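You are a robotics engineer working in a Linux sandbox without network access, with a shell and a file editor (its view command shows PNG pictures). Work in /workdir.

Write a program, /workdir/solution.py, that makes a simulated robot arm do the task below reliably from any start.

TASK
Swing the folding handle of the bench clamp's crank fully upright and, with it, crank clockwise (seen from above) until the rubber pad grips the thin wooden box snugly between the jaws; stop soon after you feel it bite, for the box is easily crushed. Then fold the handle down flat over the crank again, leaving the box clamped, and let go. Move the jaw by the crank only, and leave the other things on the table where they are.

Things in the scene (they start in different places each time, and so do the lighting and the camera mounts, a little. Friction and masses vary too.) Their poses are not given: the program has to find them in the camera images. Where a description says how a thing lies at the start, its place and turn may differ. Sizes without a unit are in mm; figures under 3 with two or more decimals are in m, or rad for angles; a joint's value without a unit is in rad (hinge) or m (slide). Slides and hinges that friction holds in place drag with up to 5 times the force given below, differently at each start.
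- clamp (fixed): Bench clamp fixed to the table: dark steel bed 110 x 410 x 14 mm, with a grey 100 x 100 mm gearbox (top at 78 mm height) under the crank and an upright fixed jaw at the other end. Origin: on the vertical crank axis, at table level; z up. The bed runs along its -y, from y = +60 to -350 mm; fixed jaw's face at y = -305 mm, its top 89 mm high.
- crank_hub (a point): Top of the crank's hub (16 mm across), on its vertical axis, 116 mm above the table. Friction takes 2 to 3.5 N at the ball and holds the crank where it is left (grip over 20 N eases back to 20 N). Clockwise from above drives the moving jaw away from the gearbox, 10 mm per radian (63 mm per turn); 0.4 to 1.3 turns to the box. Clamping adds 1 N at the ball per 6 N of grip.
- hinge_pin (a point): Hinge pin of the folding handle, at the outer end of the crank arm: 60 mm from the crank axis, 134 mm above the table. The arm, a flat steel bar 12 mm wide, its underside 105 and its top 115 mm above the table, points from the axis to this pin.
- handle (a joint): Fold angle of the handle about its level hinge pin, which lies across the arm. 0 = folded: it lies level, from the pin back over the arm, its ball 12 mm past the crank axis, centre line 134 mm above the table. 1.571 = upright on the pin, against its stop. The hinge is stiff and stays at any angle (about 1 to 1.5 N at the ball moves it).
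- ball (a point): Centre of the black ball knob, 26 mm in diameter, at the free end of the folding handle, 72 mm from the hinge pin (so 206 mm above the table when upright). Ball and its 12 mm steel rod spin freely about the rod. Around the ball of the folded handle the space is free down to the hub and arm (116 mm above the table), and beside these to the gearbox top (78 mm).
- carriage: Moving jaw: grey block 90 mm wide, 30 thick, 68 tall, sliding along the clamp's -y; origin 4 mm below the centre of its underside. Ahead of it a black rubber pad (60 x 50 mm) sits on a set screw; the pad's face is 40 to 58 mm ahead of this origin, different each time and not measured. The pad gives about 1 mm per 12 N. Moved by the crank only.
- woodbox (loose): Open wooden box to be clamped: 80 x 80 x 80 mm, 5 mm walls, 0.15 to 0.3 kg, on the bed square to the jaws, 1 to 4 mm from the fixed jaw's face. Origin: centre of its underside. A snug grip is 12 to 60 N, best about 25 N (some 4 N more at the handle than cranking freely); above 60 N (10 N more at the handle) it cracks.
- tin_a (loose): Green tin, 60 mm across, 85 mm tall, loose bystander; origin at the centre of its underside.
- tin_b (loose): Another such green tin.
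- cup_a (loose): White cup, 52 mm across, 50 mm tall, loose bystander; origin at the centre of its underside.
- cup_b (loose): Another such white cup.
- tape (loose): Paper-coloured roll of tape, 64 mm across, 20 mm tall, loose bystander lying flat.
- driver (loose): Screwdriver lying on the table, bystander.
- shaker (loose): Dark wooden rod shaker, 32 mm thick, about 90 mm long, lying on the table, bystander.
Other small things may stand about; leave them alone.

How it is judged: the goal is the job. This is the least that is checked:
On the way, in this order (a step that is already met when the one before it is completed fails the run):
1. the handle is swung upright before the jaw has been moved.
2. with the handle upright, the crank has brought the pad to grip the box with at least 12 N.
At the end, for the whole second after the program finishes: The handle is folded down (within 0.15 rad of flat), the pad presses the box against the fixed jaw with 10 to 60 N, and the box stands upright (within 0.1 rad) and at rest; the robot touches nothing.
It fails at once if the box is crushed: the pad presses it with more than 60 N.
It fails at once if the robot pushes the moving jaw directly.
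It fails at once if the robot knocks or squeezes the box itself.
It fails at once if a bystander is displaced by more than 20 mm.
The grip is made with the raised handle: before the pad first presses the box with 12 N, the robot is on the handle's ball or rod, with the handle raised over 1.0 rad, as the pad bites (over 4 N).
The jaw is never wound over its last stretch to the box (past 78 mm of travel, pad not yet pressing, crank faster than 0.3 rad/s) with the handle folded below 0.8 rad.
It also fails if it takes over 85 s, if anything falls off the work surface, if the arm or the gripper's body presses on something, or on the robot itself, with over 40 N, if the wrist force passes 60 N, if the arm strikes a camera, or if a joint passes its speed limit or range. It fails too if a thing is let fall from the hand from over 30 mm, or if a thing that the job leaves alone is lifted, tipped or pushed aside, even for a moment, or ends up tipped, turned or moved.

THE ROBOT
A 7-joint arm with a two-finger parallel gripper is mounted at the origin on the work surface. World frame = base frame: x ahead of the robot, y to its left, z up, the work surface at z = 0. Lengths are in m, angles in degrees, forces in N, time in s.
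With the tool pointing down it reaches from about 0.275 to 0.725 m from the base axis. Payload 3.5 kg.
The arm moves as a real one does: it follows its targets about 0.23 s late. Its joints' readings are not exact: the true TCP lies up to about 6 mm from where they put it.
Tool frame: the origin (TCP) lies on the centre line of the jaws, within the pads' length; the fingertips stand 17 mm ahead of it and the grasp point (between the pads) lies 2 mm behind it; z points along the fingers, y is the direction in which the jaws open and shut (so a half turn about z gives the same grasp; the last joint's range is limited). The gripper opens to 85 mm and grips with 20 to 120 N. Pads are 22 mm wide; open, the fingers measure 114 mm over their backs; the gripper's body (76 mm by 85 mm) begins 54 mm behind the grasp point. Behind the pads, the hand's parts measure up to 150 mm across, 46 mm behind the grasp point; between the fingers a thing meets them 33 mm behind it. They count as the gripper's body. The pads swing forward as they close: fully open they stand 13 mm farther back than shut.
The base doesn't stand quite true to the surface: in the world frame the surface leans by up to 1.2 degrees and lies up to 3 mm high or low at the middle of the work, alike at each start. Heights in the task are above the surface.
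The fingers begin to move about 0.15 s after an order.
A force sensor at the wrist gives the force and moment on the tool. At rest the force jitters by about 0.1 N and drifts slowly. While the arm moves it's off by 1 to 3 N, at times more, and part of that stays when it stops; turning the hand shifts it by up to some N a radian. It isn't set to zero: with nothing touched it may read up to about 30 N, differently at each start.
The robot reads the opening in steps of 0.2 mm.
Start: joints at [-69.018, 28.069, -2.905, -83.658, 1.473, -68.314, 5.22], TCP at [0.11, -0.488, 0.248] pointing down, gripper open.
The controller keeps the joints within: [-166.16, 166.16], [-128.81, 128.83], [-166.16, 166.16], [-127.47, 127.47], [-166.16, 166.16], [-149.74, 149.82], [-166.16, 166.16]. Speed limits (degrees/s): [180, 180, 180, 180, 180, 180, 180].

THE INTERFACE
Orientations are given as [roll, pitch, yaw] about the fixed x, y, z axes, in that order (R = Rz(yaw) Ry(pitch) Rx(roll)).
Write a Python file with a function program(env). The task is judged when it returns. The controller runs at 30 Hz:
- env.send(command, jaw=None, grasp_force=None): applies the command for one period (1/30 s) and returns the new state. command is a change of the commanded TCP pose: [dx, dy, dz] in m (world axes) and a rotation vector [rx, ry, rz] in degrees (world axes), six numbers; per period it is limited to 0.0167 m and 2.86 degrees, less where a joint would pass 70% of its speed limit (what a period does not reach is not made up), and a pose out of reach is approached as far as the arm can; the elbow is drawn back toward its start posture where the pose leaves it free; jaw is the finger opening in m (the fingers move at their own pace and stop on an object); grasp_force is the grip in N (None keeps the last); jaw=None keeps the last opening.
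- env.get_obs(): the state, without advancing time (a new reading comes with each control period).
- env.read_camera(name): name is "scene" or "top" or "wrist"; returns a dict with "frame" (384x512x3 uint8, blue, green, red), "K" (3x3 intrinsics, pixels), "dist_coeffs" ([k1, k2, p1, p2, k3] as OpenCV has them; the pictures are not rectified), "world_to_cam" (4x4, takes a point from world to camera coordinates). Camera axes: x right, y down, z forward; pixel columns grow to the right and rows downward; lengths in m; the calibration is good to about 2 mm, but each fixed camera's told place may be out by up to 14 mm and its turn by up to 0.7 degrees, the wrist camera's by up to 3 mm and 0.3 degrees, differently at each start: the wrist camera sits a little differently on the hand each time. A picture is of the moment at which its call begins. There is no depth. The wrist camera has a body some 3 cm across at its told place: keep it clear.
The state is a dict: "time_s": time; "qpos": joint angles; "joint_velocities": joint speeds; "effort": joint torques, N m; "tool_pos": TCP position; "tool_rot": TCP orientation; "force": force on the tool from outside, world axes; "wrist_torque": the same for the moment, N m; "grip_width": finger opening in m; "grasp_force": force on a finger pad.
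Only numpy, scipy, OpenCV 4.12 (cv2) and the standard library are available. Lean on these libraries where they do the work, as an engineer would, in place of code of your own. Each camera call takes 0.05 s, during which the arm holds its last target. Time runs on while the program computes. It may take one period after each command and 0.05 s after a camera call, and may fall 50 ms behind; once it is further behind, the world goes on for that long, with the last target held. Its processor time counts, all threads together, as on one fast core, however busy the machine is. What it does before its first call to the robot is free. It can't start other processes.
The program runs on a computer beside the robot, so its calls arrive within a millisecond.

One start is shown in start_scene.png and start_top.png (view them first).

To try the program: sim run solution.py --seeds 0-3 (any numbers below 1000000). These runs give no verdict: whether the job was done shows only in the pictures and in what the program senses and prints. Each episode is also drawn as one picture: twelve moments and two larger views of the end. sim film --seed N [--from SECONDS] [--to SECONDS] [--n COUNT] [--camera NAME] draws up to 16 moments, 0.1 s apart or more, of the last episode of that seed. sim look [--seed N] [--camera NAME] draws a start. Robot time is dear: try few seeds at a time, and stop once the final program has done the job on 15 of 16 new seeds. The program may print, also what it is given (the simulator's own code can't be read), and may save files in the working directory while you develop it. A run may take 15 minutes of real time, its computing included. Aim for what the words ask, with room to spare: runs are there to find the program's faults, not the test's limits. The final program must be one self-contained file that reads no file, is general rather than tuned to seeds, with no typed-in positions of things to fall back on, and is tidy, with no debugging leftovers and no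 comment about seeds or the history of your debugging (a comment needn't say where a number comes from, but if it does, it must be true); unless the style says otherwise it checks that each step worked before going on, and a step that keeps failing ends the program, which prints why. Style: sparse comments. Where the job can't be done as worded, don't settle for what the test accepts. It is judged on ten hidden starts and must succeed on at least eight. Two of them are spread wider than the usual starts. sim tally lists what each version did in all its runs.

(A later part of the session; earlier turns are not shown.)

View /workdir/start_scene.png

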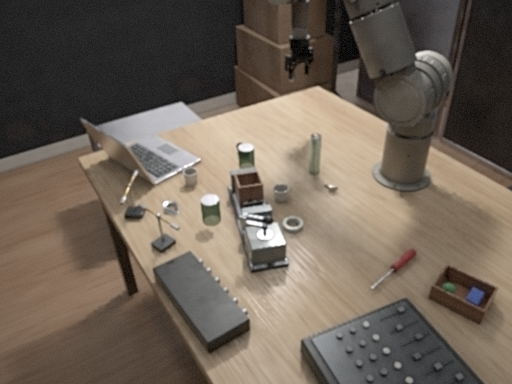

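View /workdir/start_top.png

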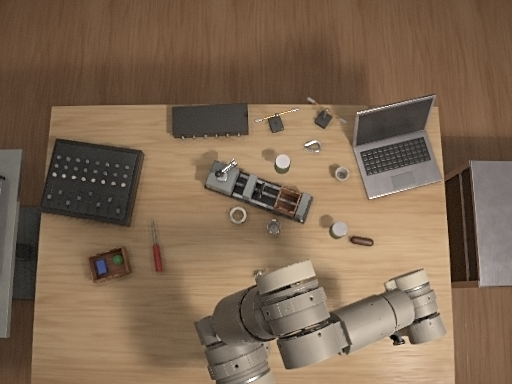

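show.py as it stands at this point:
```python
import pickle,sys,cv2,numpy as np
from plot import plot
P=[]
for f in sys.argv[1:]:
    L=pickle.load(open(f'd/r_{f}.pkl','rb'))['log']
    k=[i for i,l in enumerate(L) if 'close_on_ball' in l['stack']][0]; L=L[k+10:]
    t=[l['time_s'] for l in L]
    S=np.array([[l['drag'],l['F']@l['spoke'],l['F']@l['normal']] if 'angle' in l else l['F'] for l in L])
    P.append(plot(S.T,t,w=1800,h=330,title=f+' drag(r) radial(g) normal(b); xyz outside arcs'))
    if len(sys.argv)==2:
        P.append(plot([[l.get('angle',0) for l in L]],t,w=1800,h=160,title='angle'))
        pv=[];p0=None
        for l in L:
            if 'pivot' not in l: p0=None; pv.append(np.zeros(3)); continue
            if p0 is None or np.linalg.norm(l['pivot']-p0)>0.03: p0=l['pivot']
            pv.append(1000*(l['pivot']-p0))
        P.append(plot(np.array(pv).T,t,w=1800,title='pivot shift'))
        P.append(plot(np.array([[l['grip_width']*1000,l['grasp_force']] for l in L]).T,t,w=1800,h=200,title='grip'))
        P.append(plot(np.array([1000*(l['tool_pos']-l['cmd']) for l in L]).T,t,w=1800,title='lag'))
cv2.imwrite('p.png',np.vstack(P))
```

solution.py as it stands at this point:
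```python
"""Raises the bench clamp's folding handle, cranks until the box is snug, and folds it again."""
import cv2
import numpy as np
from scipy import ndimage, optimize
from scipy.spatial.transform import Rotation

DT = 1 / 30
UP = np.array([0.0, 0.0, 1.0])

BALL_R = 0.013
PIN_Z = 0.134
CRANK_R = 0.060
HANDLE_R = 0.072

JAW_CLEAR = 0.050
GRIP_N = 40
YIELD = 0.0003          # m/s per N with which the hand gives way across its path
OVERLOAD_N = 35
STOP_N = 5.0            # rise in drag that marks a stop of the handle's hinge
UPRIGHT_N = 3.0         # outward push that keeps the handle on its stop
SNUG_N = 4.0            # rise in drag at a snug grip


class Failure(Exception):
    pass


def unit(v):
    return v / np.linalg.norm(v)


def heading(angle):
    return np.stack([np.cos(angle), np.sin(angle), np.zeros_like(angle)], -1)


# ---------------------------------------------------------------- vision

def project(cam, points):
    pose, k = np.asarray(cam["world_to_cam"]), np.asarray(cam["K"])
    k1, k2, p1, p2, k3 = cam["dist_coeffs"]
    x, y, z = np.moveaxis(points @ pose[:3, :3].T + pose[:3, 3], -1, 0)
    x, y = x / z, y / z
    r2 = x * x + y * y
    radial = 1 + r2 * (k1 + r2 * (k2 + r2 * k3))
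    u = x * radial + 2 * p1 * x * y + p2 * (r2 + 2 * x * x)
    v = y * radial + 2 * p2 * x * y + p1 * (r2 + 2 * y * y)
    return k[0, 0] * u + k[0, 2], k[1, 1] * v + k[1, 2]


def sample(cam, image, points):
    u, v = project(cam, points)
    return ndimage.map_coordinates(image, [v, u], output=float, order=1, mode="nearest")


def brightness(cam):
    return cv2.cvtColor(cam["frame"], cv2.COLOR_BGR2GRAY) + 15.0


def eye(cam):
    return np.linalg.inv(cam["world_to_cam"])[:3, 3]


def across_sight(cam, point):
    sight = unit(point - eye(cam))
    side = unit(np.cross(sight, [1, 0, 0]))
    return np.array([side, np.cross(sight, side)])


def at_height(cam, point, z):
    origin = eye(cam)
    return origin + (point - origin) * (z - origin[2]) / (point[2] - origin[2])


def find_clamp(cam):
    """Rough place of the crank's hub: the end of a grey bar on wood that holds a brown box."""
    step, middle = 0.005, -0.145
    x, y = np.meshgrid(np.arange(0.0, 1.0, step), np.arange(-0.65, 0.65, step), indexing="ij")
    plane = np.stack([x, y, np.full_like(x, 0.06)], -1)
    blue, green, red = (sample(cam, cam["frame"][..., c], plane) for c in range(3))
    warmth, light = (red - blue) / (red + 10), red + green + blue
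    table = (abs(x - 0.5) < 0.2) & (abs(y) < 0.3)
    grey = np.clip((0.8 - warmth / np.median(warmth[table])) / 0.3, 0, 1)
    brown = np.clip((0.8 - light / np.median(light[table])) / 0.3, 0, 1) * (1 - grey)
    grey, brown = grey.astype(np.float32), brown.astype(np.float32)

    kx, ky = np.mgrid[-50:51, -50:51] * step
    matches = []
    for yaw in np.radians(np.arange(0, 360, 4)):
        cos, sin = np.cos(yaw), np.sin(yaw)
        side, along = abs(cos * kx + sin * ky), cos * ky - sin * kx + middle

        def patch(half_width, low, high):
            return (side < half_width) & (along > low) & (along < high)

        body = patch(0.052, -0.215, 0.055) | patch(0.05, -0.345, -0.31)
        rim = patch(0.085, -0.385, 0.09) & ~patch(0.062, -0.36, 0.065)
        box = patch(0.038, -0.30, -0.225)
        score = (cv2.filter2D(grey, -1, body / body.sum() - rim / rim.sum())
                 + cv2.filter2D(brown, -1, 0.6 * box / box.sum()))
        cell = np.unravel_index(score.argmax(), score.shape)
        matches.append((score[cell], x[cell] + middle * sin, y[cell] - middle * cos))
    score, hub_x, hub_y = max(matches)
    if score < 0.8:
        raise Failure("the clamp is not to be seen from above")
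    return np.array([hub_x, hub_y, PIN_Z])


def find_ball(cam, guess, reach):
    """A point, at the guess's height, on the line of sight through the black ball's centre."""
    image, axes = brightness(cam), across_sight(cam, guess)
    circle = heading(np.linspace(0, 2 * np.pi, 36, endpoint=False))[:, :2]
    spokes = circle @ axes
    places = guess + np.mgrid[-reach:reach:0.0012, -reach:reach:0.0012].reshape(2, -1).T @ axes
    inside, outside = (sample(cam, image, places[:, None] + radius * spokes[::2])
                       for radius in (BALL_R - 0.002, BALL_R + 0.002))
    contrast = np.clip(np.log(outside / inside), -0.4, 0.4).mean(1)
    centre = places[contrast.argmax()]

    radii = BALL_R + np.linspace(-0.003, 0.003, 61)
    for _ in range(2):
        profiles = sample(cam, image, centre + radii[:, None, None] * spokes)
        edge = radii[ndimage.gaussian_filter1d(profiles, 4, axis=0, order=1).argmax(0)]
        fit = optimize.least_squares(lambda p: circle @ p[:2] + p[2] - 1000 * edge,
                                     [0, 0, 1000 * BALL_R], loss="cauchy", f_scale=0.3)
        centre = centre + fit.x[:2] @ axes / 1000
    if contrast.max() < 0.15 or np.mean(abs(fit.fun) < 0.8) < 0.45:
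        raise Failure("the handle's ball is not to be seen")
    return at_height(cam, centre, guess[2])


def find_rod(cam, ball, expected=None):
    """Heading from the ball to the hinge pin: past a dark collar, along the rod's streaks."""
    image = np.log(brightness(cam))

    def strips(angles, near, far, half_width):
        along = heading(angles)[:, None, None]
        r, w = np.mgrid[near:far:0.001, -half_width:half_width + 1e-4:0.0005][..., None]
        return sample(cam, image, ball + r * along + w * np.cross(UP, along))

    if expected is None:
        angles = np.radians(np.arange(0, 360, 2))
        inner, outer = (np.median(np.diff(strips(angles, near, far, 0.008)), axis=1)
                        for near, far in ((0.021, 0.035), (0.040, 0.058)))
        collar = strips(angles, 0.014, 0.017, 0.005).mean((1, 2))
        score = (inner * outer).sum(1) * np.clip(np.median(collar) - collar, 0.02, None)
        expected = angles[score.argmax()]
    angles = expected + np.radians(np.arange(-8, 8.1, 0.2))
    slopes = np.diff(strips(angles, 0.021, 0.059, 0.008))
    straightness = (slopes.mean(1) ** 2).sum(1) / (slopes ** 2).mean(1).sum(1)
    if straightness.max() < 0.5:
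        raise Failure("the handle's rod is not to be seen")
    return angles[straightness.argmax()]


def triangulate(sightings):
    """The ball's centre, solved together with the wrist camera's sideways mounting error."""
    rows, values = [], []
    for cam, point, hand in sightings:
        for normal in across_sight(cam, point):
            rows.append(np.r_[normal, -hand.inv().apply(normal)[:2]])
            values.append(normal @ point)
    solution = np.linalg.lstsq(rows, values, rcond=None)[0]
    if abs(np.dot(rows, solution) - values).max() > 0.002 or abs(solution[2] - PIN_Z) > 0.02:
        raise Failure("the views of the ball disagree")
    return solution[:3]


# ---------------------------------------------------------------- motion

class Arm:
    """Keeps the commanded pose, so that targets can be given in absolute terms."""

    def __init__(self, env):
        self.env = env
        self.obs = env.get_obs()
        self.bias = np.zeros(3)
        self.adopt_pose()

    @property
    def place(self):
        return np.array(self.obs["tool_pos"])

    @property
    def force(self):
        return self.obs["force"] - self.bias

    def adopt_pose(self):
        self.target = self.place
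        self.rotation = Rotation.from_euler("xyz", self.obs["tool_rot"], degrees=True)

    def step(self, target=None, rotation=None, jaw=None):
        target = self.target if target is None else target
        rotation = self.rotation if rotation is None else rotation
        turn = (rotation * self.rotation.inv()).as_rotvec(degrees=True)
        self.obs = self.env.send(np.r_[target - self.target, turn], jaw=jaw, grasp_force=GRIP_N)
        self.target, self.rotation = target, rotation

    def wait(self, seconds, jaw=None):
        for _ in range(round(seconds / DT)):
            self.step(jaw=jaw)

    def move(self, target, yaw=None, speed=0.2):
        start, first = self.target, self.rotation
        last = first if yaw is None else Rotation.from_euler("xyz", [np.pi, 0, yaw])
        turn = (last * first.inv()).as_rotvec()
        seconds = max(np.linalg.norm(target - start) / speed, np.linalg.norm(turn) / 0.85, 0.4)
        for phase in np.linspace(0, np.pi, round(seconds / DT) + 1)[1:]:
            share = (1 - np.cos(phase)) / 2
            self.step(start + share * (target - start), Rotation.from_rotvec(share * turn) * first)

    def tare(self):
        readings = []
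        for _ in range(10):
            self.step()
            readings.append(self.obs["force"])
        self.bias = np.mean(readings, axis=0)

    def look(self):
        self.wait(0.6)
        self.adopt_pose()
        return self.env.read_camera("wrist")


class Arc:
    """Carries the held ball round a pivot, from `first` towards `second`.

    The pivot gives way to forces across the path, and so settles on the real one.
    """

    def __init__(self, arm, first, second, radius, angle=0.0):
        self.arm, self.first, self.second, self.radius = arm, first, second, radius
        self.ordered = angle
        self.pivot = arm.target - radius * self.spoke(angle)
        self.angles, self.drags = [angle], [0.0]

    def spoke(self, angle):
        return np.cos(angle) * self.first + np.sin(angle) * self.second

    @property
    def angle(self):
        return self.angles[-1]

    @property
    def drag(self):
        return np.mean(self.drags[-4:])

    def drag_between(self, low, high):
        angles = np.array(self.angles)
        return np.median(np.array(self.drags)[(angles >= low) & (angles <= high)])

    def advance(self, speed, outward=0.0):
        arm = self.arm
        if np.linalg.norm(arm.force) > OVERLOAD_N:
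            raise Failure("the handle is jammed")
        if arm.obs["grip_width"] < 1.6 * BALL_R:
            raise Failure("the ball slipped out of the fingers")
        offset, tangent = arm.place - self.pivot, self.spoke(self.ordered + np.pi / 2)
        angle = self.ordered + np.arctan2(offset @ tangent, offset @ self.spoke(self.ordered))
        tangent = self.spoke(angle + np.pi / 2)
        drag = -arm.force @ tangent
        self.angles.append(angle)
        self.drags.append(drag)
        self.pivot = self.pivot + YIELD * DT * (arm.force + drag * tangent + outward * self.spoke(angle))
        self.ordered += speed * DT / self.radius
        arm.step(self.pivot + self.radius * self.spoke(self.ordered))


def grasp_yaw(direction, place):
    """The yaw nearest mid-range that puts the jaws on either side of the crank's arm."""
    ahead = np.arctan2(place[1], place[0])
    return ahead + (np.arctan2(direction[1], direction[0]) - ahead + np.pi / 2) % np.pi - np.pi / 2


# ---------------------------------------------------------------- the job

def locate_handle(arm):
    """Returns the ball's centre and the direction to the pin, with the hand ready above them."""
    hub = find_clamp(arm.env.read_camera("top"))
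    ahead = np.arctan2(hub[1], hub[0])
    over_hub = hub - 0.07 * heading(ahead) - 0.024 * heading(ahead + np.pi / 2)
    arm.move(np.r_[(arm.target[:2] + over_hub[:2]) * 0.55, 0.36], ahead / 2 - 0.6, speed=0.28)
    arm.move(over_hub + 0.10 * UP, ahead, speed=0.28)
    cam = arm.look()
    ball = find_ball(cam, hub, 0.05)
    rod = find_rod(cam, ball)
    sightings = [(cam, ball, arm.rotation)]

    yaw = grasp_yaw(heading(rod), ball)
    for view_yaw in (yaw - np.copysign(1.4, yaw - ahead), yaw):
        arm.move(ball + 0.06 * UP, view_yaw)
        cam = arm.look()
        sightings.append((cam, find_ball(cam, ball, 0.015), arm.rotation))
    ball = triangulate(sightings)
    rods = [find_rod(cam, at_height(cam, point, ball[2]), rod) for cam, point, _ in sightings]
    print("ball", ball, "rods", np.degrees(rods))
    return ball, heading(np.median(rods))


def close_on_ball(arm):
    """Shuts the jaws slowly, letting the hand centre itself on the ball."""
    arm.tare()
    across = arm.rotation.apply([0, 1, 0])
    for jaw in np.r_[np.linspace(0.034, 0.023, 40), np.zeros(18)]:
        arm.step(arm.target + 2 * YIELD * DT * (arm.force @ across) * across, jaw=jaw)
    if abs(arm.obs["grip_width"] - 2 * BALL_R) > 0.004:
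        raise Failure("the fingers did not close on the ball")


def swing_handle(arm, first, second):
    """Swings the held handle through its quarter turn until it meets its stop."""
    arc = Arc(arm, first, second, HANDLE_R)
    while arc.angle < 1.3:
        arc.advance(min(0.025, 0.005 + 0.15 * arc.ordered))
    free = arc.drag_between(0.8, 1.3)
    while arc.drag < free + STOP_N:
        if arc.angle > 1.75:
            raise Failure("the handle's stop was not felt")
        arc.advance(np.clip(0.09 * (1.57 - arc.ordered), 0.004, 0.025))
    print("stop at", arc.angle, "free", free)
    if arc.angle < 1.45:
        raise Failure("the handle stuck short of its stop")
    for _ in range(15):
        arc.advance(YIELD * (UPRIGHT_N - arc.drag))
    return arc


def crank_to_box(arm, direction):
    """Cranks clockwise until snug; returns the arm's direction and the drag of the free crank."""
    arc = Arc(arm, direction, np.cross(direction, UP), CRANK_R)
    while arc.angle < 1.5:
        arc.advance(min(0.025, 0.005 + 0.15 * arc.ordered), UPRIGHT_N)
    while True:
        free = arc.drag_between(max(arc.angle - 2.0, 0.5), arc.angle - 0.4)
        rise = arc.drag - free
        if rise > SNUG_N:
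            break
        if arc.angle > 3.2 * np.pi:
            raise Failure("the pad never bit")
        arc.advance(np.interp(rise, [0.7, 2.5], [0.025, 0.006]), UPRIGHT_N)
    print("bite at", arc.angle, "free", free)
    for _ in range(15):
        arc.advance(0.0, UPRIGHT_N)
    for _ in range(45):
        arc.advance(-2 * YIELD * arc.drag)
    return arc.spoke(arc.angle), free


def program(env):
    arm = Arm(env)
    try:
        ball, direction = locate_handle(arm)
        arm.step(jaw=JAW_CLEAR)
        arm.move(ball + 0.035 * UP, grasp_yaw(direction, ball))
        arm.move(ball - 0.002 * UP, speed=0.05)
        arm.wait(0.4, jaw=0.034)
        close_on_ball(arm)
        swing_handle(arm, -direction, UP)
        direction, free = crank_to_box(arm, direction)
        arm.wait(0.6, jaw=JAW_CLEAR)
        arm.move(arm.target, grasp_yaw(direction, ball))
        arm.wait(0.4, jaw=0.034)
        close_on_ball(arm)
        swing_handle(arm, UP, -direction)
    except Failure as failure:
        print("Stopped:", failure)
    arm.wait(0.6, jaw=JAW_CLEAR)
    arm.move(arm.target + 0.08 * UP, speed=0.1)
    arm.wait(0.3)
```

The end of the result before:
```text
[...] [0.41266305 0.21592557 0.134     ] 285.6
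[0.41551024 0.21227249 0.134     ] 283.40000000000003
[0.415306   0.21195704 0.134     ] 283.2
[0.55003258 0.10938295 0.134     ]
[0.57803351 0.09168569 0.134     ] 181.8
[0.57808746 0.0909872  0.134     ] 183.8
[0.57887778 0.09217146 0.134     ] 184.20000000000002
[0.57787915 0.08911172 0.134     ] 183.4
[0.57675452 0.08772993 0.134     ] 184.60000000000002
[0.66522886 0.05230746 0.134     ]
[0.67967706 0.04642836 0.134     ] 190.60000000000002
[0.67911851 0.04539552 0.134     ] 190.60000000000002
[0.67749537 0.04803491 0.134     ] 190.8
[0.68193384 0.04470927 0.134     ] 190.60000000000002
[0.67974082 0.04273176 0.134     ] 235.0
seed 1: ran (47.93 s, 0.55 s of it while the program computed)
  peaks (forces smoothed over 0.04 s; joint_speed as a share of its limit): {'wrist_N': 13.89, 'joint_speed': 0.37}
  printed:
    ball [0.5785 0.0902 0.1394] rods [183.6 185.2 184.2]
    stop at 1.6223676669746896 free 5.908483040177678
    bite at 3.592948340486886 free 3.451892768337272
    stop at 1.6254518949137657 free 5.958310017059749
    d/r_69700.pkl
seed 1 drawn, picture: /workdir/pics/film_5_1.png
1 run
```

```bash
cd /workdir; python3 show.py 69700
```

View /workdir/p.png

View /workdir/pics/film_5_1.png

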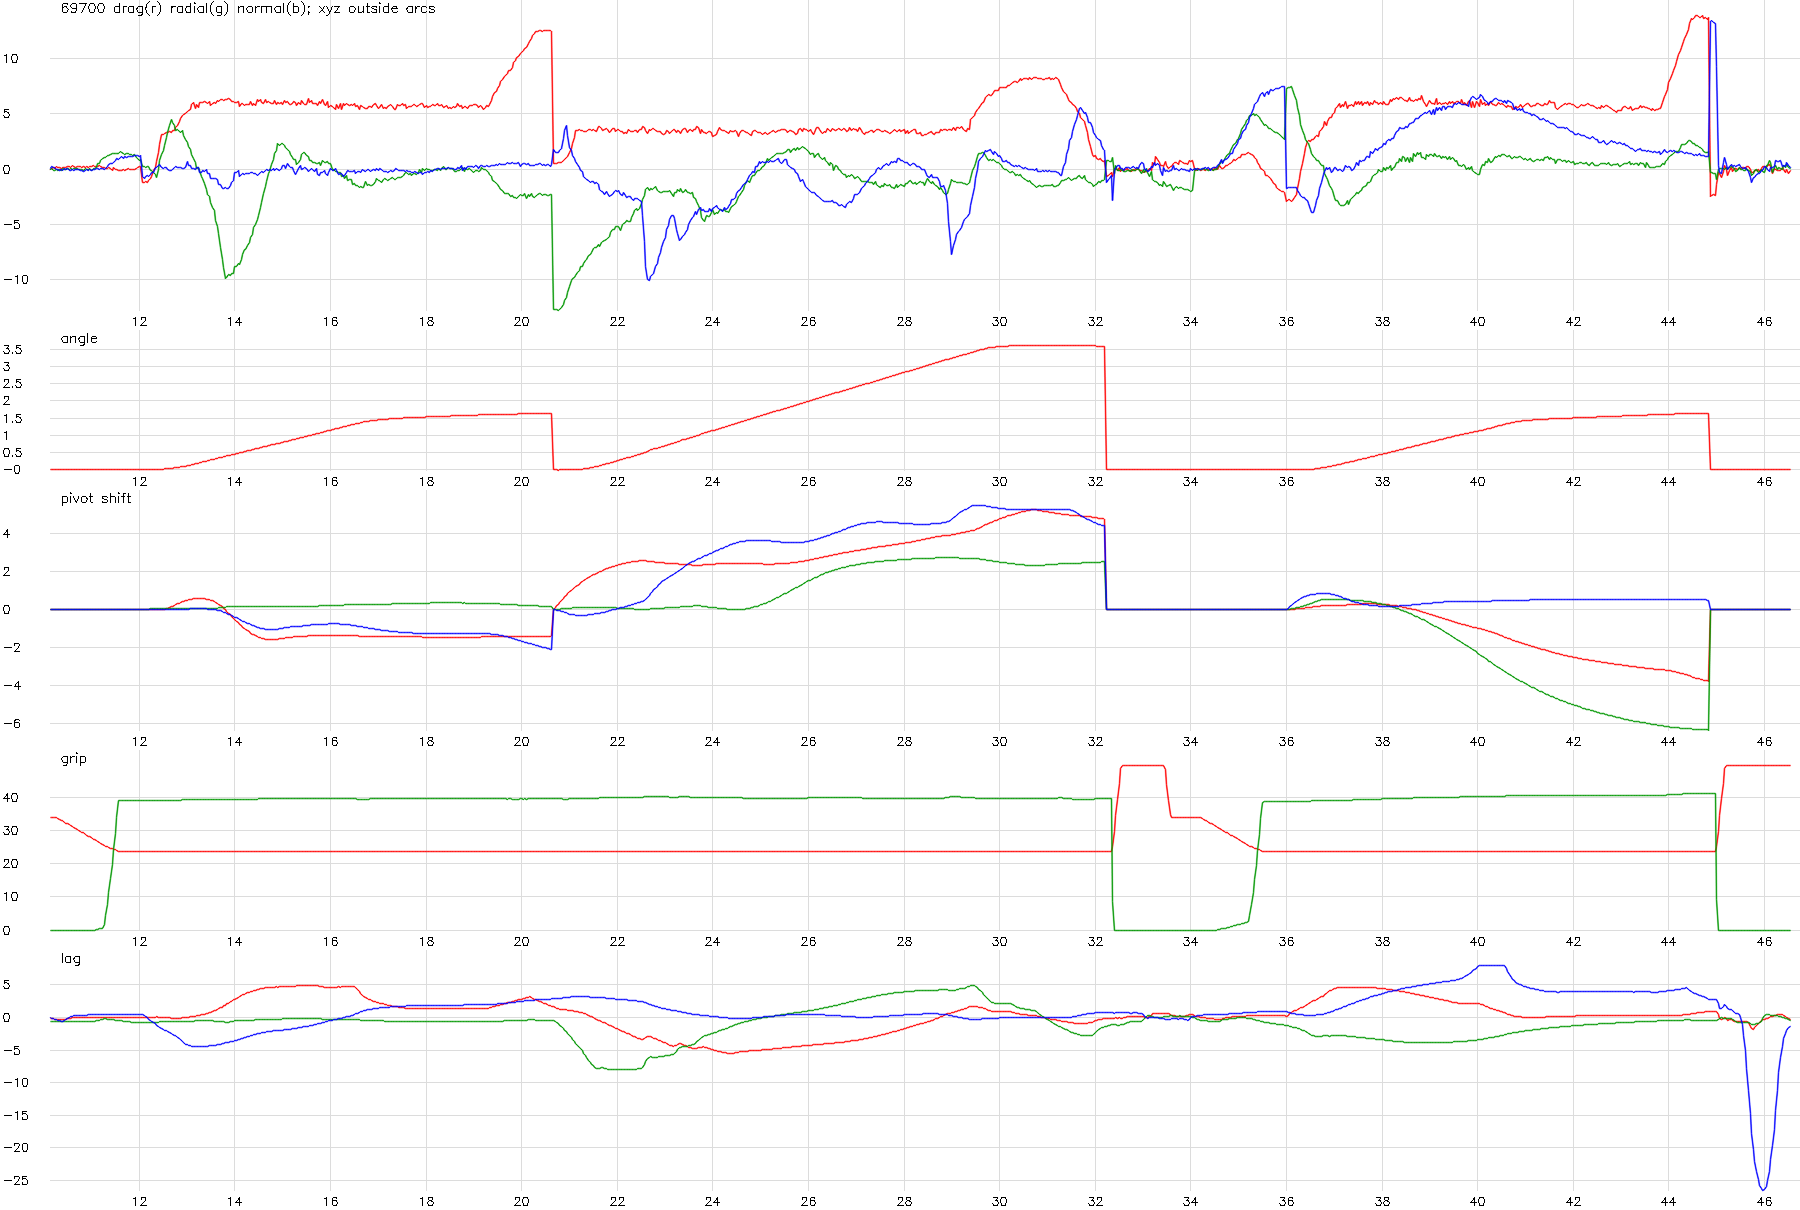

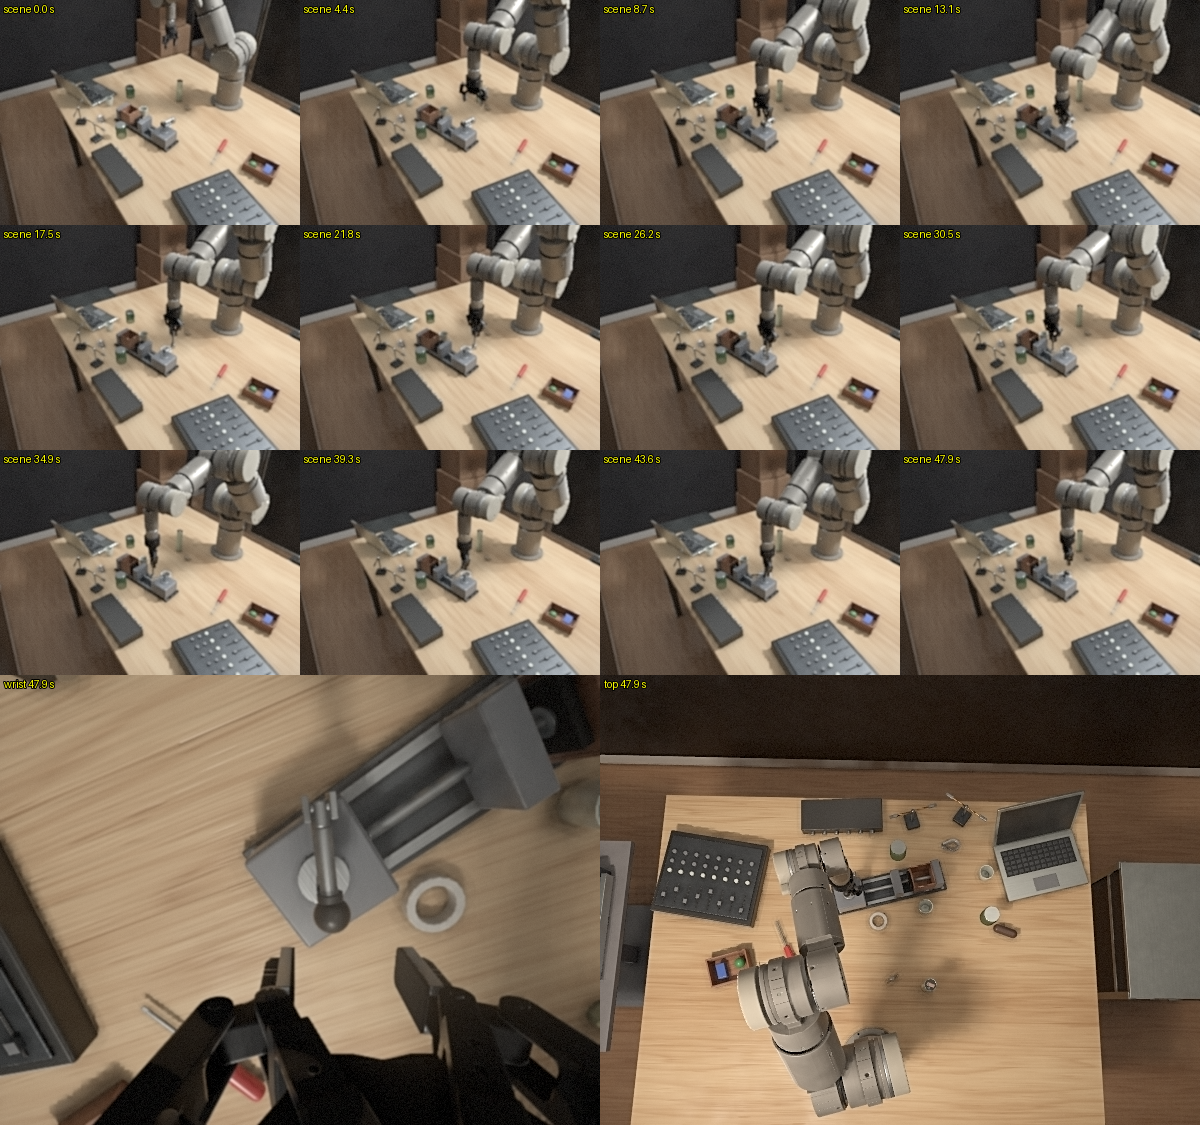

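```bash
cd /workdir; python3 - <<'E'
import pickle,glob,numpy as np,solution as S
from scipy import optimize
np.set_printoptions(precision=4,suppress=True,linewidth=150)
for f in sorted(glob.glob('d/v_*')):
    L=pickle.load(open(f,'rb'))['log']; L=[l for l in L if l['tag']=='circ']
    r=[np.hypot(*l['tool_pos'][:2]) for l in L]
    for i in (np.argmax(r),np.argmin(r)): print(r[i],L[i]['qpos'],L[i]['tool_pos']-L[i]['cmd'])
d=pickle.load(open('d/r_69700.pkl','rb'));L=d['log']
C=[l for l in L if 'crank_to_box' in l['stack']]
P=np.array([l['tool_pos'] for l in C]); D=np.array([l['drag'] for l in C])
x=optimize.least_squares(lambda p:np.linalg.norm(P[60:,:2]-p[:2],axis=1)-p[2],[.56,.09,.06]); print(x.x,x.fun.std(),C[0]['pivot'],C[-1]['pivot'])
A=np.degrees(np.arctan2(P[:,1]-x.x[1],P[:,0]-x.x[0]))
for i in range(len(C)-110,len(C),4): print(round(C[i]['time_s'],2),round(A[i],1),round(184.2-np.degrees(C[i]['angle']),1),round(D[i],2),round(1000*np.linalg.norm(P[i,:2]-x.x[:2]),1))
cam=d['cams'][-1][1]; b=S.find_ball(cam,np.array([.555,.094,.1394]),.02); print(b,np.degrees(S.find_rod(cam,b,np.radians(-18))))
G=[l for l in L if 'close_on_ball' in l['stack']]
print(G[len(G)//2-1]['tool_pos'],G[-1]['tool_pos'],[l for l in L if 'swing_handle' in l['stack']][-1]['tool_pos'])
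E
```

```text
0.5413761863561779 [ 31.2883  33.8278  -0.9458 -78.429    0.6497 -67.37   -21.2378] [-0.002   0.0035  0.0022]
0.42153521602953803 [ 40.3123  21.5224  -8.1133 -99.8187   3.5609 -58.5205 -20.568 ] [ 0.0008 -0.0098  0.0023]
0.6198327099757684 [ 12.116   42.32     6.945  -61.6011  -4.6489 -75.9782 -33.1252] [-0.0004  0.0036  0.0022]
0.49996104560084953 [ 19.4227  28.9464  -1.9923 -86.9305   1.2507 -63.7893 -34.3595] [-0.0007 -0.0098  0.0023]
0.7265156036087057 [ -1.5777  58.11    39.6201 -27.4334 -33.145  -99.308  -35.7044] [-0.0003 -0.0001  0.0022]
0.6064442025004164 [  5.1762  39.6351   9.0959 -66.3669  -5.8316 -74.1074 -37.7348] [-0.0013 -0.0097  0.0024]
[0.5632 0.0898 0.0604] 0.00014854949175564694 [0.5595 0.0897 0.2071] [0.5642 0.0922 0.2115]
28.57 10.4 8.8 3.36 60.4
28.7 7.3 5.6 3.3 60.4
28.83 4.2 2.5 3.63 60.6
28.97 0.9 -0.8 3.59 60.5
29.1 -2.1 -3.9 3.74 60.5
29.23 -5.1 -6.8 3.61 60.5
29.37 -7.9 -9.7 3.56 60.5
29.5 -11.0 -12.6 5.15 60.2
29.63 -14.1 -15.9 6.03 60.1
29.77 -16.3 -18.3 6.74 60.1
29.9 -17.6 -19.9 7.12 60.1
30.03 -18.5 -20.8 7.45 60.2
30.17 -19.2 -21.5 7.54 60.2
30.3 -19.8 -22.2 7.9 60.3
30.43 -20.3 -22.7 8.2 60.3
30.57 -20.5 -23.0 8.2 60.4
30.7 -20.7 -23.1 8.27 60.4
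30.83 -20.8 -23.3 8.23 60.4
30.97 -20.8 -23.3 8.18 60.4
31.1 -20.8 -23.3 8.23 60.4
31.23 -20.8 -23.3 8.16 60.4
31.37 -20.6 -23.1 6.84 60.4
31.5 -20.5 -23.0 6.01 60.4
31.63 -20.4 -22.9 5.21 60.3
31.77 -20.2 -22.8 4.36 60.4
31.9 -19.7 -22.3 2.04 60.5
32.03 -18.9 -21.6 0.98 60.5
32.17 -18.1 -20.7 0.68 60.5
[0.5545 0.0938 0.1394] -14.599999999999993
[0.5785 0.09   0.1379] [0.622  0.0737 0.2123] [0.5519 0.0933 0.1357]
```

```bash
cd /workdir; for s in $(seq 10 45); do f=$(sim look --seed $s --camera top | awk '{print $2}'); cp $f d/top_$s.png; done; python3 - <<'E'
import pickle,glob,numpy as np,cv2,solution as S
cam=pickle.load(open('d/p0.pkl','rb'))['top']; T=[]
for s in range(10,46):
    cam['frame']=im=cv2.imread(f'd/top_{s}.png'); h=S.find_clamp(cam); print(s,h[:2].round(3),np.hypot(*h[:2]).round(3))
    h[2]=.078;u,v=S.project(cam,h); im=im.copy(); cv2.circle(im,(int(u),int(v)),16,(0,255,0)); im=im[100:290,130:390]; cv2.putText(im,str(s),(2,185),0,.5,(255,255,255)); T.append(im)
cv2.imwrite('m.png',np.vstack([np.hstack(T[i:i+6]) for i in range(0,36,6)]))
E
```

View /workdir/m.png

```text
10 [0.495 0.005] 0.495
11 [0.675 0.077] 0.68
12 [0.585 0.22 ] 0.625
13 [0.605 0.225] 0.645
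14 [0.472 0.153] 0.496
15 [0.635 0.119] 0.646
16 [ 0.58  -0.011] 0.58
17 [0.535 0.204] 0.572
18 [0.51  0.259] 0.572
19 [0.611 0.069] 0.615
20 [0.55  0.082] 0.556
21 [0.68  0.079] 0.685
22 [0.63  0.155] 0.649
23 [0.465 0.135] 0.484
24 [0.61  0.074] 0.614
25 [ 0.672 -0.077] 0.676
26 [ 0.545 -0.03 ] 0.546
27 [0.55  0.049] 0.552
28 [0.578 0.093] 0.586
29 [0.57  0.009] 0.57
30 [0.475 0.07 ] 0.48
31 [ 0.575 -0.066] 0.579
32 [0.485 0.16 ] 0.511
33 [0.66  0.197] 0.689
34 [0.4  0.21] 0.452
35 [0.571 0.022] 0.571
36 [0.535 0.204] 0.573
37 [0.54  0.227] 0.586
38 [0.515 0.175] 0.544
39 [0.614 0.087] 0.62
40 [0.589 0.142] 0.606
41 [0.52  0.202] 0.558
42 [0.63  0.059] 0.633
43 [0.58  0.085] 0.586
44 [0.426 0.147] 0.451
45 [0.58 0.02] 0.58
```

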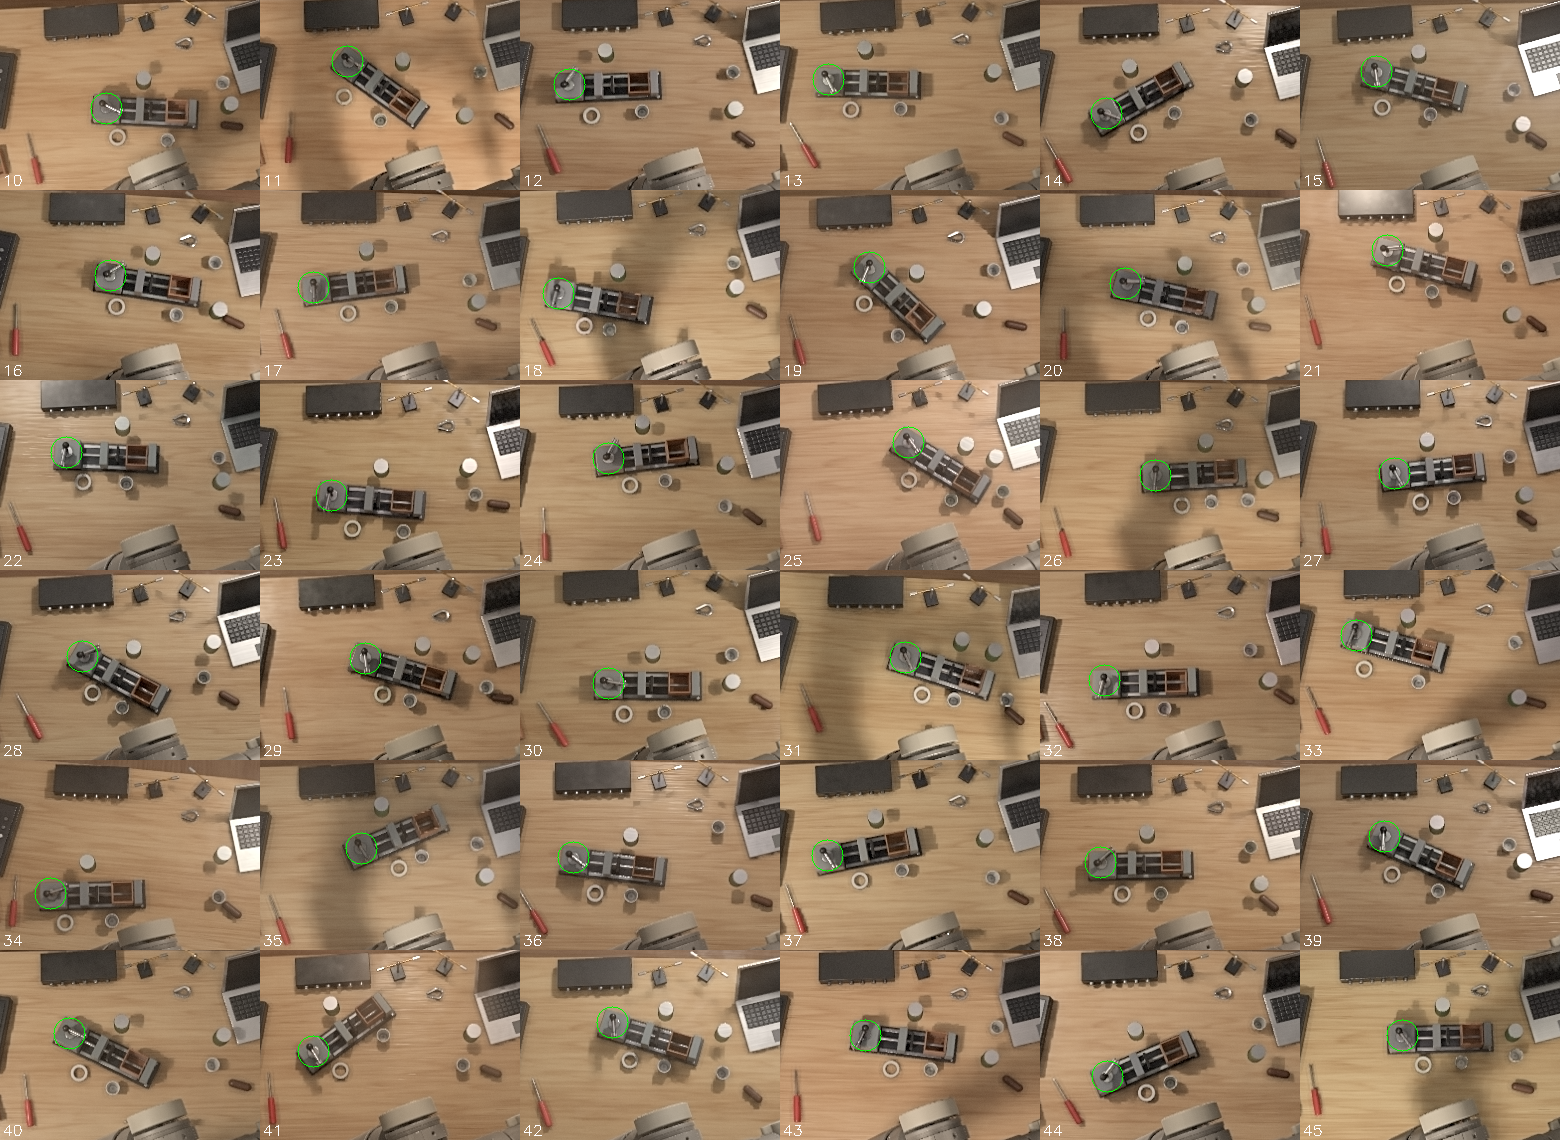

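```bash
cd /workdir; python3 - <<'E'
s=open('solution.py').read()
head=s[:s.index('# ---------------------------------------------------------------- motion')]
a=head.index('BALL_R = '); b=head.index('class Failure')
head=head[:a]+'''BALL_R = 0.013
PIN_Z = 0.134
CRANK_R = 0.060
HANDLE_R = 0.072
GRIP_PER_DRAG = 6.0     # N on the box per N at the ball
GRIP_PER_RAD = 120.0    # N on the box per radian of the crank
SNUG_GRIP = 25.0
HELD_GRIP = 20.0        # a tighter grip eases back to this

JAW_CLEAR = 0.050
JAW_NEAR = 0.035
FINGER_N = 40
SPEED = 0.025
CREEP = 0.005
YIELD = 0.0004          # m/s per N with which the hand gives way across its path
OVERLOAD_N = 35
STOP_N = 4.0            # rise in drag that marks a stop of the handle's hinge
UPRIGHT_N = 3.0         # outward push that keeps the handle on its stop
TIGHTEN_N = 1.0         # clockwise push that keeps the crank from unwinding as it is folded
TRIES = 3


'''+head[b:]
head=head.replace('''    straightness = (slopes.mean(1) ** 2).sum(1) / (slopes ** 2).mean(1).sum(1)
''','''    weight = np.sin(np.linspace(0, np.pi, slopes.shape[2] + 2)[1:-1])
    straightness = (slopes.mean(1) ** 2 @ weight) / ((slopes ** 2).mean(1) @ weight)
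''')
head=head.replace('''

# ---------------------------------------------------------------- vision''','''

def bearing(v):
    return np.arctan2(v[1], v[0])


def wrap(angle, period=2 * np.pi):
    return (angle + period / 2) % period - period / 2


def clockwise(angle):
    return heading(angle - np.pi / 2)


# ---------------------------------------------------------------- vision''')
open('solution.py','w').write(head+'''# ---------------------------------------------------------------- motion

def pointing_down(yaw, pitch=0.0):
    return Rotation.from_euler("xyz", [np.pi, pitch, yaw])


def lean_for(place):
    """How far the fingers lean away from the base, so that a distant crank stays within reach."""
    return np.interp(np.hypot(*place[:2]), [0.63, 0.72], [0.0, 0.3])


def astride(direction, place):
    """The hand's orientation with its jaws along the hinge pin of an arm pointing in `direction`."""
    turn = wrap(direction - bearing(place), np.pi)
    return pointing_down(bearing(place) + turn, -lean_for(place) * np.cos(turn))


class Arm:
    """Keeps the commanded pose, so that targets can be given in absolute terms."""

    def __init__(self, env):
        self.env = env
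        self.obs = env.get_obs()
        self.bias = np.zeros(3)
        self.adopt_pose()

    @property
    def place(self):
        return np.array(self.obs["tool_pos"])

    @property
    def force(self):
        return self.obs["force"] - self.bias

    def adopt_pose(self):
        self.target = self.place
        self.rotation = Rotation.from_euler("xyz", self.obs["tool_rot"], degrees=True)

    def step(self, target=None, rotation=None, jaw=None):
        target = self.target if target is None else target
        rotation = self.rotation if rotation is None else rotation
        turn = (rotation * self.rotation.inv()).as_rotvec(degrees=True)
        self.obs = self.env.send(np.r_[target - self.target, turn], jaw=jaw, grasp_force=FINGER_N)
        self.target, self.rotation = target, rotation

    def wait(self, seconds, jaw=None):
        for _ in range(round(seconds / DT)):
            self.step(jaw=jaw)

    def move(self, target, rotation=None, speed=0.2, force_limit=np.inf):
        """Moves smoothly, sweeping round the base rather than cutting across it."""
        start, end = (np.array([np.hypot(*p[:2]), bearing(p), p[2]]) for p in (self.target, target))
        first = self.rotation
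        turn = np.zeros(3) if rotation is None else (rotation * first.inv()).as_rotvec()
        length = np.linalg.norm((end - start) * [1, max(start[0], end[0]), 1])
        seconds = max(length / speed, np.linalg.norm(turn) / 0.85, 0.4)
        for phase in np.linspace(0, np.pi, round(seconds / DT) + 1)[1:]:
            share = (1 - np.cos(phase)) / 2
            reach, angle, z = start + share * (end - start)
            self.step(reach * heading(angle) + z * UP, Rotation.from_rotvec(share * turn) * first)
            if np.linalg.norm(self.force) > force_limit:
                raise Failure("the hand met something on its way")

    def tare(self):
        readings = []
        for _ in range(10):
            self.step()
            readings.append(self.obs["force"])
        self.bias = np.mean(readings, axis=0)

    def look(self):
        self.wait(0.6)
        self.adopt_pose()
        return self.env.read_camera("wrist")

    def withdraw(self):
        self.wait(0.5, jaw=JAW_CLEAR)
        self.move(np.r_[self.target[:2], max(self.target[2] + 0.04, PIN_Z + 0.08)], speed=0.1)


class Arc:
    """Carries the held ball round a pivot, starting along `first` and turning towards `second`.

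    The pivot gives way to forces across the path, and so settles on the real one.
    """

    def __init__(self, arm, first, second, radius):
        self.arm, self.first, self.second, self.radius = arm, first, second, radius
        self.pivot = arm.target - radius * first
        self.ordered = 0.0
        self.angles, self.drags, self.places = [0.0], [0.0], [arm.place]
        self.deadline = arm.obs["time_s"] + 35

    def spoke(self, angle):
        return np.cos(angle) * self.first + np.sin(angle) * self.second

    @property
    def angle(self):
        return self.angles[-1]

    @property
    def drag(self):
        return np.mean(self.drags[-4:])

    def drag_between(self, low, high):
        angles = np.array(self.angles)
        return np.median(np.array(self.drags)[(angles >= low) & (angles <= high)])

    def advance(self, speed, push=0.0):
        """One period along the path; `push` is the force to keep on the ball across it."""
        arm = self.arm
        if np.linalg.norm(arm.force) > OVERLOAD_N or arm.obs["time_s"] > self.deadline:
            raise Failure("the handle is jammed")
        if arm.obs["grip_width"] < 1.5 * BALL_R:
            raise Failure("the ball slipped out of the fingers")
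        offset, tangent = arm.place - self.pivot, self.spoke(self.ordered + np.pi / 2)
        angle = self.ordered + np.arctan2(offset @ tangent, offset @ self.spoke(self.ordered))
        tangent = self.spoke(angle + np.pi / 2)
        drag = -arm.force @ tangent
        self.angles.append(angle)
        self.drags.append(drag)
        self.places.append(arm.place)
        self.pivot = self.pivot + YIELD * DT * (arm.force + drag * tangent + push)
        self.ordered += min(speed, CREEP + 0.15 * abs(self.ordered)) * DT / self.radius
        arm.step(self.pivot + self.radius * self.spoke(self.ordered))

    def ease_off(self, drag, push=0.0):
        for _ in range(round(2.0 / DT)):
            if self.drag < drag:
                break
            self.advance(-min(2 * CREEP, 0.002 + 0.001 * (self.drag - drag)), push)


# ---------------------------------------------------------------- the job

def look_down_on(arm, point, yaw):
    """Takes a wrist picture from straight above a point at the folded handle's height."""
    camera = arm.rotation.inv().apply(eye(arm.env.read_camera("wrist")) - arm.place)
    rotation = pointing_down(yaw)
    arm.move(point - rotation.apply(camera * [1, 1, 0]) + 0.09 * UP, rotation, speed=0.25)
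    return arm.look()


def locate_handle(arm, hub):
    """Returns the folded ball's centre and the heading from it to the hinge pin."""
    ahead = bearing(hub)
    cam = look_down_on(arm, hub, ahead)
    ball = find_ball(cam, hub, 0.055)
    if np.linalg.norm(ball - hub) > 0.035:
        cam = look_down_on(arm, ball, ahead)
        ball = find_ball(cam, ball, 0.015)
    rod = find_rod(cam, ball)
    sightings = [(cam, ball, arm.rotation)]

    turn = wrap(rod - ahead, np.pi)
    above = ball + 0.06 * UP - max(np.hypot(*ball[:2]) - 0.69, 0) * heading(ahead)
    for view in (turn - np.copysign(1.4, turn), turn):
        arm.move(above, pointing_down(ahead + view))
        cam = arm.look()
        sightings.append((cam, find_ball(cam, ball, 0.015), arm.rotation))
    ball = triangulate(sightings)
    rods = [find_rod(cam, at_height(cam, point, ball[2]), rod) for cam, point, _ in sightings]
    if np.diff(np.sort(rods)).min() > np.radians(2.5):
        raise Failure("the views of the rod disagree")
    return ball, np.median(rods)


def close_on_ball(arm):
    """Shuts the jaws slowly, letting the hand centre itself on the ball."""
    arm.wait(0.4, jaw=JAW_NEAR)
    arm.tare()
    for jaw in np.r_[np.linspace(JAW_NEAR, 0.023, 40), np.zeros(18)]:
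        arm.step(arm.target + 1.5 * YIELD * DT * arm.force, jaw=jaw)
    if abs(arm.obs["grip_width"] - 2 * BALL_R) > 0.005:
        raise Failure("the fingers did not close on the ball")


def take_handle(arm):
    """Grips the folded handle's ball; returns the ball's centre and the heading of the crank."""
    hub = find_clamp(arm.env.read_camera("top"))
    arm.move(arm.target + 0.06 * UP)
    for _ in range(TRIES):
        try:
            ball, direction = locate_handle(arm, hub)
            arm.step(jaw=JAW_CLEAR)
            arm.move(ball + 0.04 * UP, astride(direction, ball))
            arm.tare()
            arm.move(ball - 0.002 * UP, speed=0.05, force_limit=10)
            close_on_ball(arm)
            return ball, direction
        except Failure as failure:
            print("Missed the handle:", failure)
            arm.withdraw()
            arm.wait(0.3, jaw=0.085)
            hub = hub + 0.012 * heading(bearing(arm.target - hub) + np.pi / 2)
    raise Failure("the handle could not be gripped")


def regrip(arm, place, rotation):
    """Turns the open hand about the upright ball, since the force sensor needs a new zero after."""
    arm.wait(0.5, jaw=JAW_CLEAR)
    arm.move(place, rotation)
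    arm.wait(0.3)
    arm.move(arm.target + place - arm.place)
    close_on_ball(arm)


def swing_handle(arm, first, second, push=0.0):
    """Swings the held handle through its quarter turn until it meets its stop."""
    arc = Arc(arm, first, second, HANDLE_R)
    while arc.angle < 1.3:
        arc.advance(SPEED, push)
    free = arc.drag_between(0.8, 1.3)
    while arc.drag < free + STOP_N or arc.angle < 1.48:
        if arc.angle > 1.8:
            raise Failure("the handle's stop was not felt")
        arc.advance(np.clip(0.1 * (1.6 - arc.ordered), CREEP, SPEED), push)
    arc.ease_off(UPRIGHT_N + 1, push)


def crank_to_box(arm, direction):
    """Cranks until snug; returns where the ball will come to rest and the crank's heading there."""
    arc = Arc(arm, heading(direction), clockwise(direction), CRANK_R)
    snug = SNUG_GRIP / GRIP_PER_DRAG

    def advance(speed):
        arc.advance(speed, UPRIGHT_N * arc.spoke(arc.angle))

    while arc.angle < 1.0:
        advance(SPEED)
    while True:
        free = arc.drag_between(max(arc.angle - 2.0, 0.4), arc.angle - 0.4)
        if arc.drag - free > 0.9 * snug:
            for _ in range(15):
                advance(0.0)
            if arc.drag - free > 0.75 * snug:
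                break
        if arc.angle > 3.2 * np.pi:
            raise Failure("the pad never bit")
        advance(np.interp(arc.drag - free, [0.7, 2.2], [SPEED, CREEP]))
    grip = GRIP_PER_DRAG * (arc.drag - free)
    print(f"Gripped with {grip:.0f} N after {arc.angle / (2 * np.pi):.2f} turns.")

    path = np.array(arc.places)[np.array(arc.angles) > 0.4, :2]
    axis = optimize.least_squares(lambda c: np.linalg.norm(path - c, axis=1) - CRANK_R, arc.pivot[:2]).x
    rest = bearing(path[-1] - axis) + max(grip - HELD_GRIP, 0) / GRIP_PER_RAD
    place = np.r_[axis, arm.place[2]] + CRANK_R * heading(rest)
    arc.ease_off(1.5)
    return place, rest


def check_folded(arm, ball, direction):
    """Confirms by eye that the handle lies flat and that the crank has not unwound."""
    cam = look_down_on(arm, ball, arm.rotation.as_euler("xyz")[2])
    seen = find_ball(cam, ball, 0.015)
    unwound = find_rod(cam, seen, direction) - direction
    if GRIP_PER_RAD * unwound > HELD_GRIP / 2:
        raise Failure("the crank unwound as the handle was folded")
    print(f"Folded; the crank stands {np.degrees(unwound):+.1f} degrees from where it was left.")


def clamp_box(arm):
    ball, direction = take_handle(arm)
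    hub = ball + (HANDLE_R - CRANK_R) * heading(direction)
    swing_handle(arm, -heading(direction), UP)
    if lean_for(hub) > 0:
        regrip(arm, arm.place, astride(bearing(hub), hub))
    place, direction = crank_to_box(arm, direction)
    regrip(arm, place, astride(direction, hub))
    swing_handle(arm, UP, -heading(direction), TIGHTEN_N * clockwise(direction))
    arm.withdraw()
    check_folded(arm, hub - (HANDLE_R - CRANK_R) * heading(direction), direction)


def program(env):
    arm = Arm(env)
    try:
        clamp_box(arm)
    except Failure as failure:
        print("Stopped:", failure)
        arm.withdraw()
''')
E
cat solution.py wrap.txt > dev.py; sim run dev.py --seeds 0,2,33
```

```text
seed 0: stopped at 25.69 s: the program stopped with an error, or used up its computing time (25.69 s, 0.53 s of it while the program computed)
  peaks (forces smoothed over 0.04 s; joint_speed as a share of its limit): {'wrist_N': 12.12, 'joint_speed': 0.4}
  printed:
    Traceback (most recent call last):
      File "/workdir/dev.py", line 491, in program
        try: _program(e)
             ~~~~~~~~^^^
      File "/workdir/dev.py", line 466, in program
        clamp_box(arm)
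        ~~~~~~~~~^^^^^
      File "/workdir/dev.py", line 456, in clamp_box
        place, direction = crank_to_box(arm, direction)
                           ~~~~~~~~~~~~^^^^^^^^^^^^^^^^
      File "/workdir/dev.py", line 418, in crank_to_box
        advance(SPEED)
        ~~~~~~~^^^^^^^
      File "/workdir/dev.py", line 415, in advance
        arc.advance(speed, UPRIGHT_N * arc.spoke(arc.angle))
        ~~~~~~~~~~~^^^^^^^^^^^^^^^^^^^^^^^^^^^^^^^^^^^^^^^^^
      File "/workdir/dev.py", line 313, in advance
        arm.step(self.pivot + self.radius * self.spoke(self.ordered))
        ~~~~~~~~^^^^^^^^^^^^^^^^^^^^^^^^^^^^^^^^^^^^^^^^^^^^^^^^^^^^^
      File "/workdir/dev.py", line 231, in step
        self.obs = self.env.send(np.r_[target - self.target, turn], jaw=jaw, grasp_force=FINGER_N)
                   ~~~~~~~~~~~~~^^^^^^^^^^^^^^^^^^^^^^^^^^^^^^^^^^^^^^^^^^^^^^^^^^^^^^^^^^^^^^^^^^
      File "/workdir/dev.py", line 483, in send
        if f.f_code.co_name=='advance': arc=f.f_locals['self']
                                            ~~~~~~~~~~^^^^^^^^
    KeyError: "local variable ''self'' is not defined"
    d/r_97944.pkl
seed 2: stopped at 20.82 s: the program stopped with an error, or used up its computing time (20.82 s, 0.53 s of it while the program computed)
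  peaks (forces smoothed over 0.04 s; joint_speed as a share of its limit): {'wrist_N': 11.44, 'joint_speed': 0.39}
  printed:
    Traceback (most recent call last):
      File "/workdir/dev.py", line 491, in program
        try: _program(e)
             ~~~~~~~~^^^
      File "/workdir/dev.py", line 466, in program
        clamp_box(arm)
        ~~~~~~~~~^^^^^
      File "/workdir/dev.py", line 456, in clamp_box
        place, direction = crank_to_box(arm, direction)
                           ~~~~~~~~~~~~^^^^^^^^^^^^^^^^
      File "/workdir/dev.py", line 418, in crank_to_box
        advance(SPEED)
        ~~~~~~~^^^^^^^
      File "/workdir/dev.py", line 415, in advance
        arc.advance(speed, UPRIGHT_N * arc.spoke(arc.angle))
        ~~~~~~~~~~~^^^^^^^^^^^^^^^^^^^^^^^^^^^^^^^^^^^^^^^^^
      File "/workdir/dev.py", line 313, in advance
        arm.step(self.pivot + self.radius * self.spoke(self.ordered))
        ~~~~~~~~^^^^^^^^^^^^^^^^^^^^^^^^^^^^^^^^^^^^^^^^^^^^^^^^^^^^^
      File "/workdir/dev.py", line 231, in step
        self.obs = self.env.send(np.r_[target - self.target, turn], jaw=jaw, grasp_force=FINGER_N)
                   ~~~~~~~~~~~~~^^^^^^^^^^^^^^^^^^^^^^^^^^^^^^^^^^^^^^^^^^^^^^^^^^^^^^^^^^^^^^^^^^
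      File "/workdir/dev.py", line 483, in send
        if f.f_code.co_name=='advance': arc=f.f_locals['self']
                                            ~~~~~~~~~~^^^^^^^^
    KeyError: "local variable ''self'' is not defined"
    d/r_86831.pkl
seed 33: stopped at 25.82 s: the program stopped with an error, or used up its computing time (25.82 s, 0.53 s of it while the program computed)
  peaks (forces smoothed over 0.04 s; joint_speed as a share of its limit): {'wrist_N': 10.43, 'joint_speed': 0.39}
  printed:
    Traceback (most recent call last):
      File "/workdir/dev.py", line 491, in program
        try: _program(e)
             ~~~~~~~~^^^
      File "/workdir/dev.py", line 466, in program
        clamp_box(arm)
        ~~~~~~~~~^^^^^
      File "/workdir/dev.py", line 456, in clamp_box
        place, direction = crank_to_box(arm, direction)
                           ~~~~~~~~~~~~^^^^^^^^^^^^^^^^
      File "/workdir/dev.py", line 418, in crank_to_box
        advance(SPEED)
        ~~~~~~~^^^^^^^
      File "/workdir/dev.py", line 415, in advance
        arc.advance(speed, UPRIGHT_N * arc.spoke(arc.angle))
        ~~~~~~~~~~~^^^^^^^^^^^^^^^^^^^^^^^^^^^^^^^^^^^^^^^^^
      File "/workdir/dev.py", line 313, in advance
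        arm.step(self.pivot + self.radius * self.spoke(self.ordered))
        ~~~~~~~~^^^^^^^^^^^^^^^^^^^^^^^^^^^^^^^^^^^^^^^^^^^^^^^^^^^^^
      File "/workdir/dev.py", line 231, in step
        self.obs = self.env.send(np.r_[target - self.target, turn], jaw=jaw, grasp_force=FINGER_N)
                   ~~~~~~~~~~~~~^^^^^^^^^^^^^^^^^^^^^^^^^^^^^^^^^^^^^^^^^^^^^^^^^^^^^^^^^^^^^^^^^^
      File "/workdir/dev.py", line 483, in send
        if f.f_code.co_name=='advance': arc=f.f_locals['self']
                                            ~~~~~~~~~~^^^^^^^^
    KeyError: "local variable ''self'' is not defined"
    d/r_80737.pkl
seed 0 drawn, picture: /workdir/pics/film_8_0.png
seed 2 drawn, picture: /workdir/pics/film_8_2.png
seed 33 drawn, picture: /workdir/pics/film_8_33.png
3 run
```

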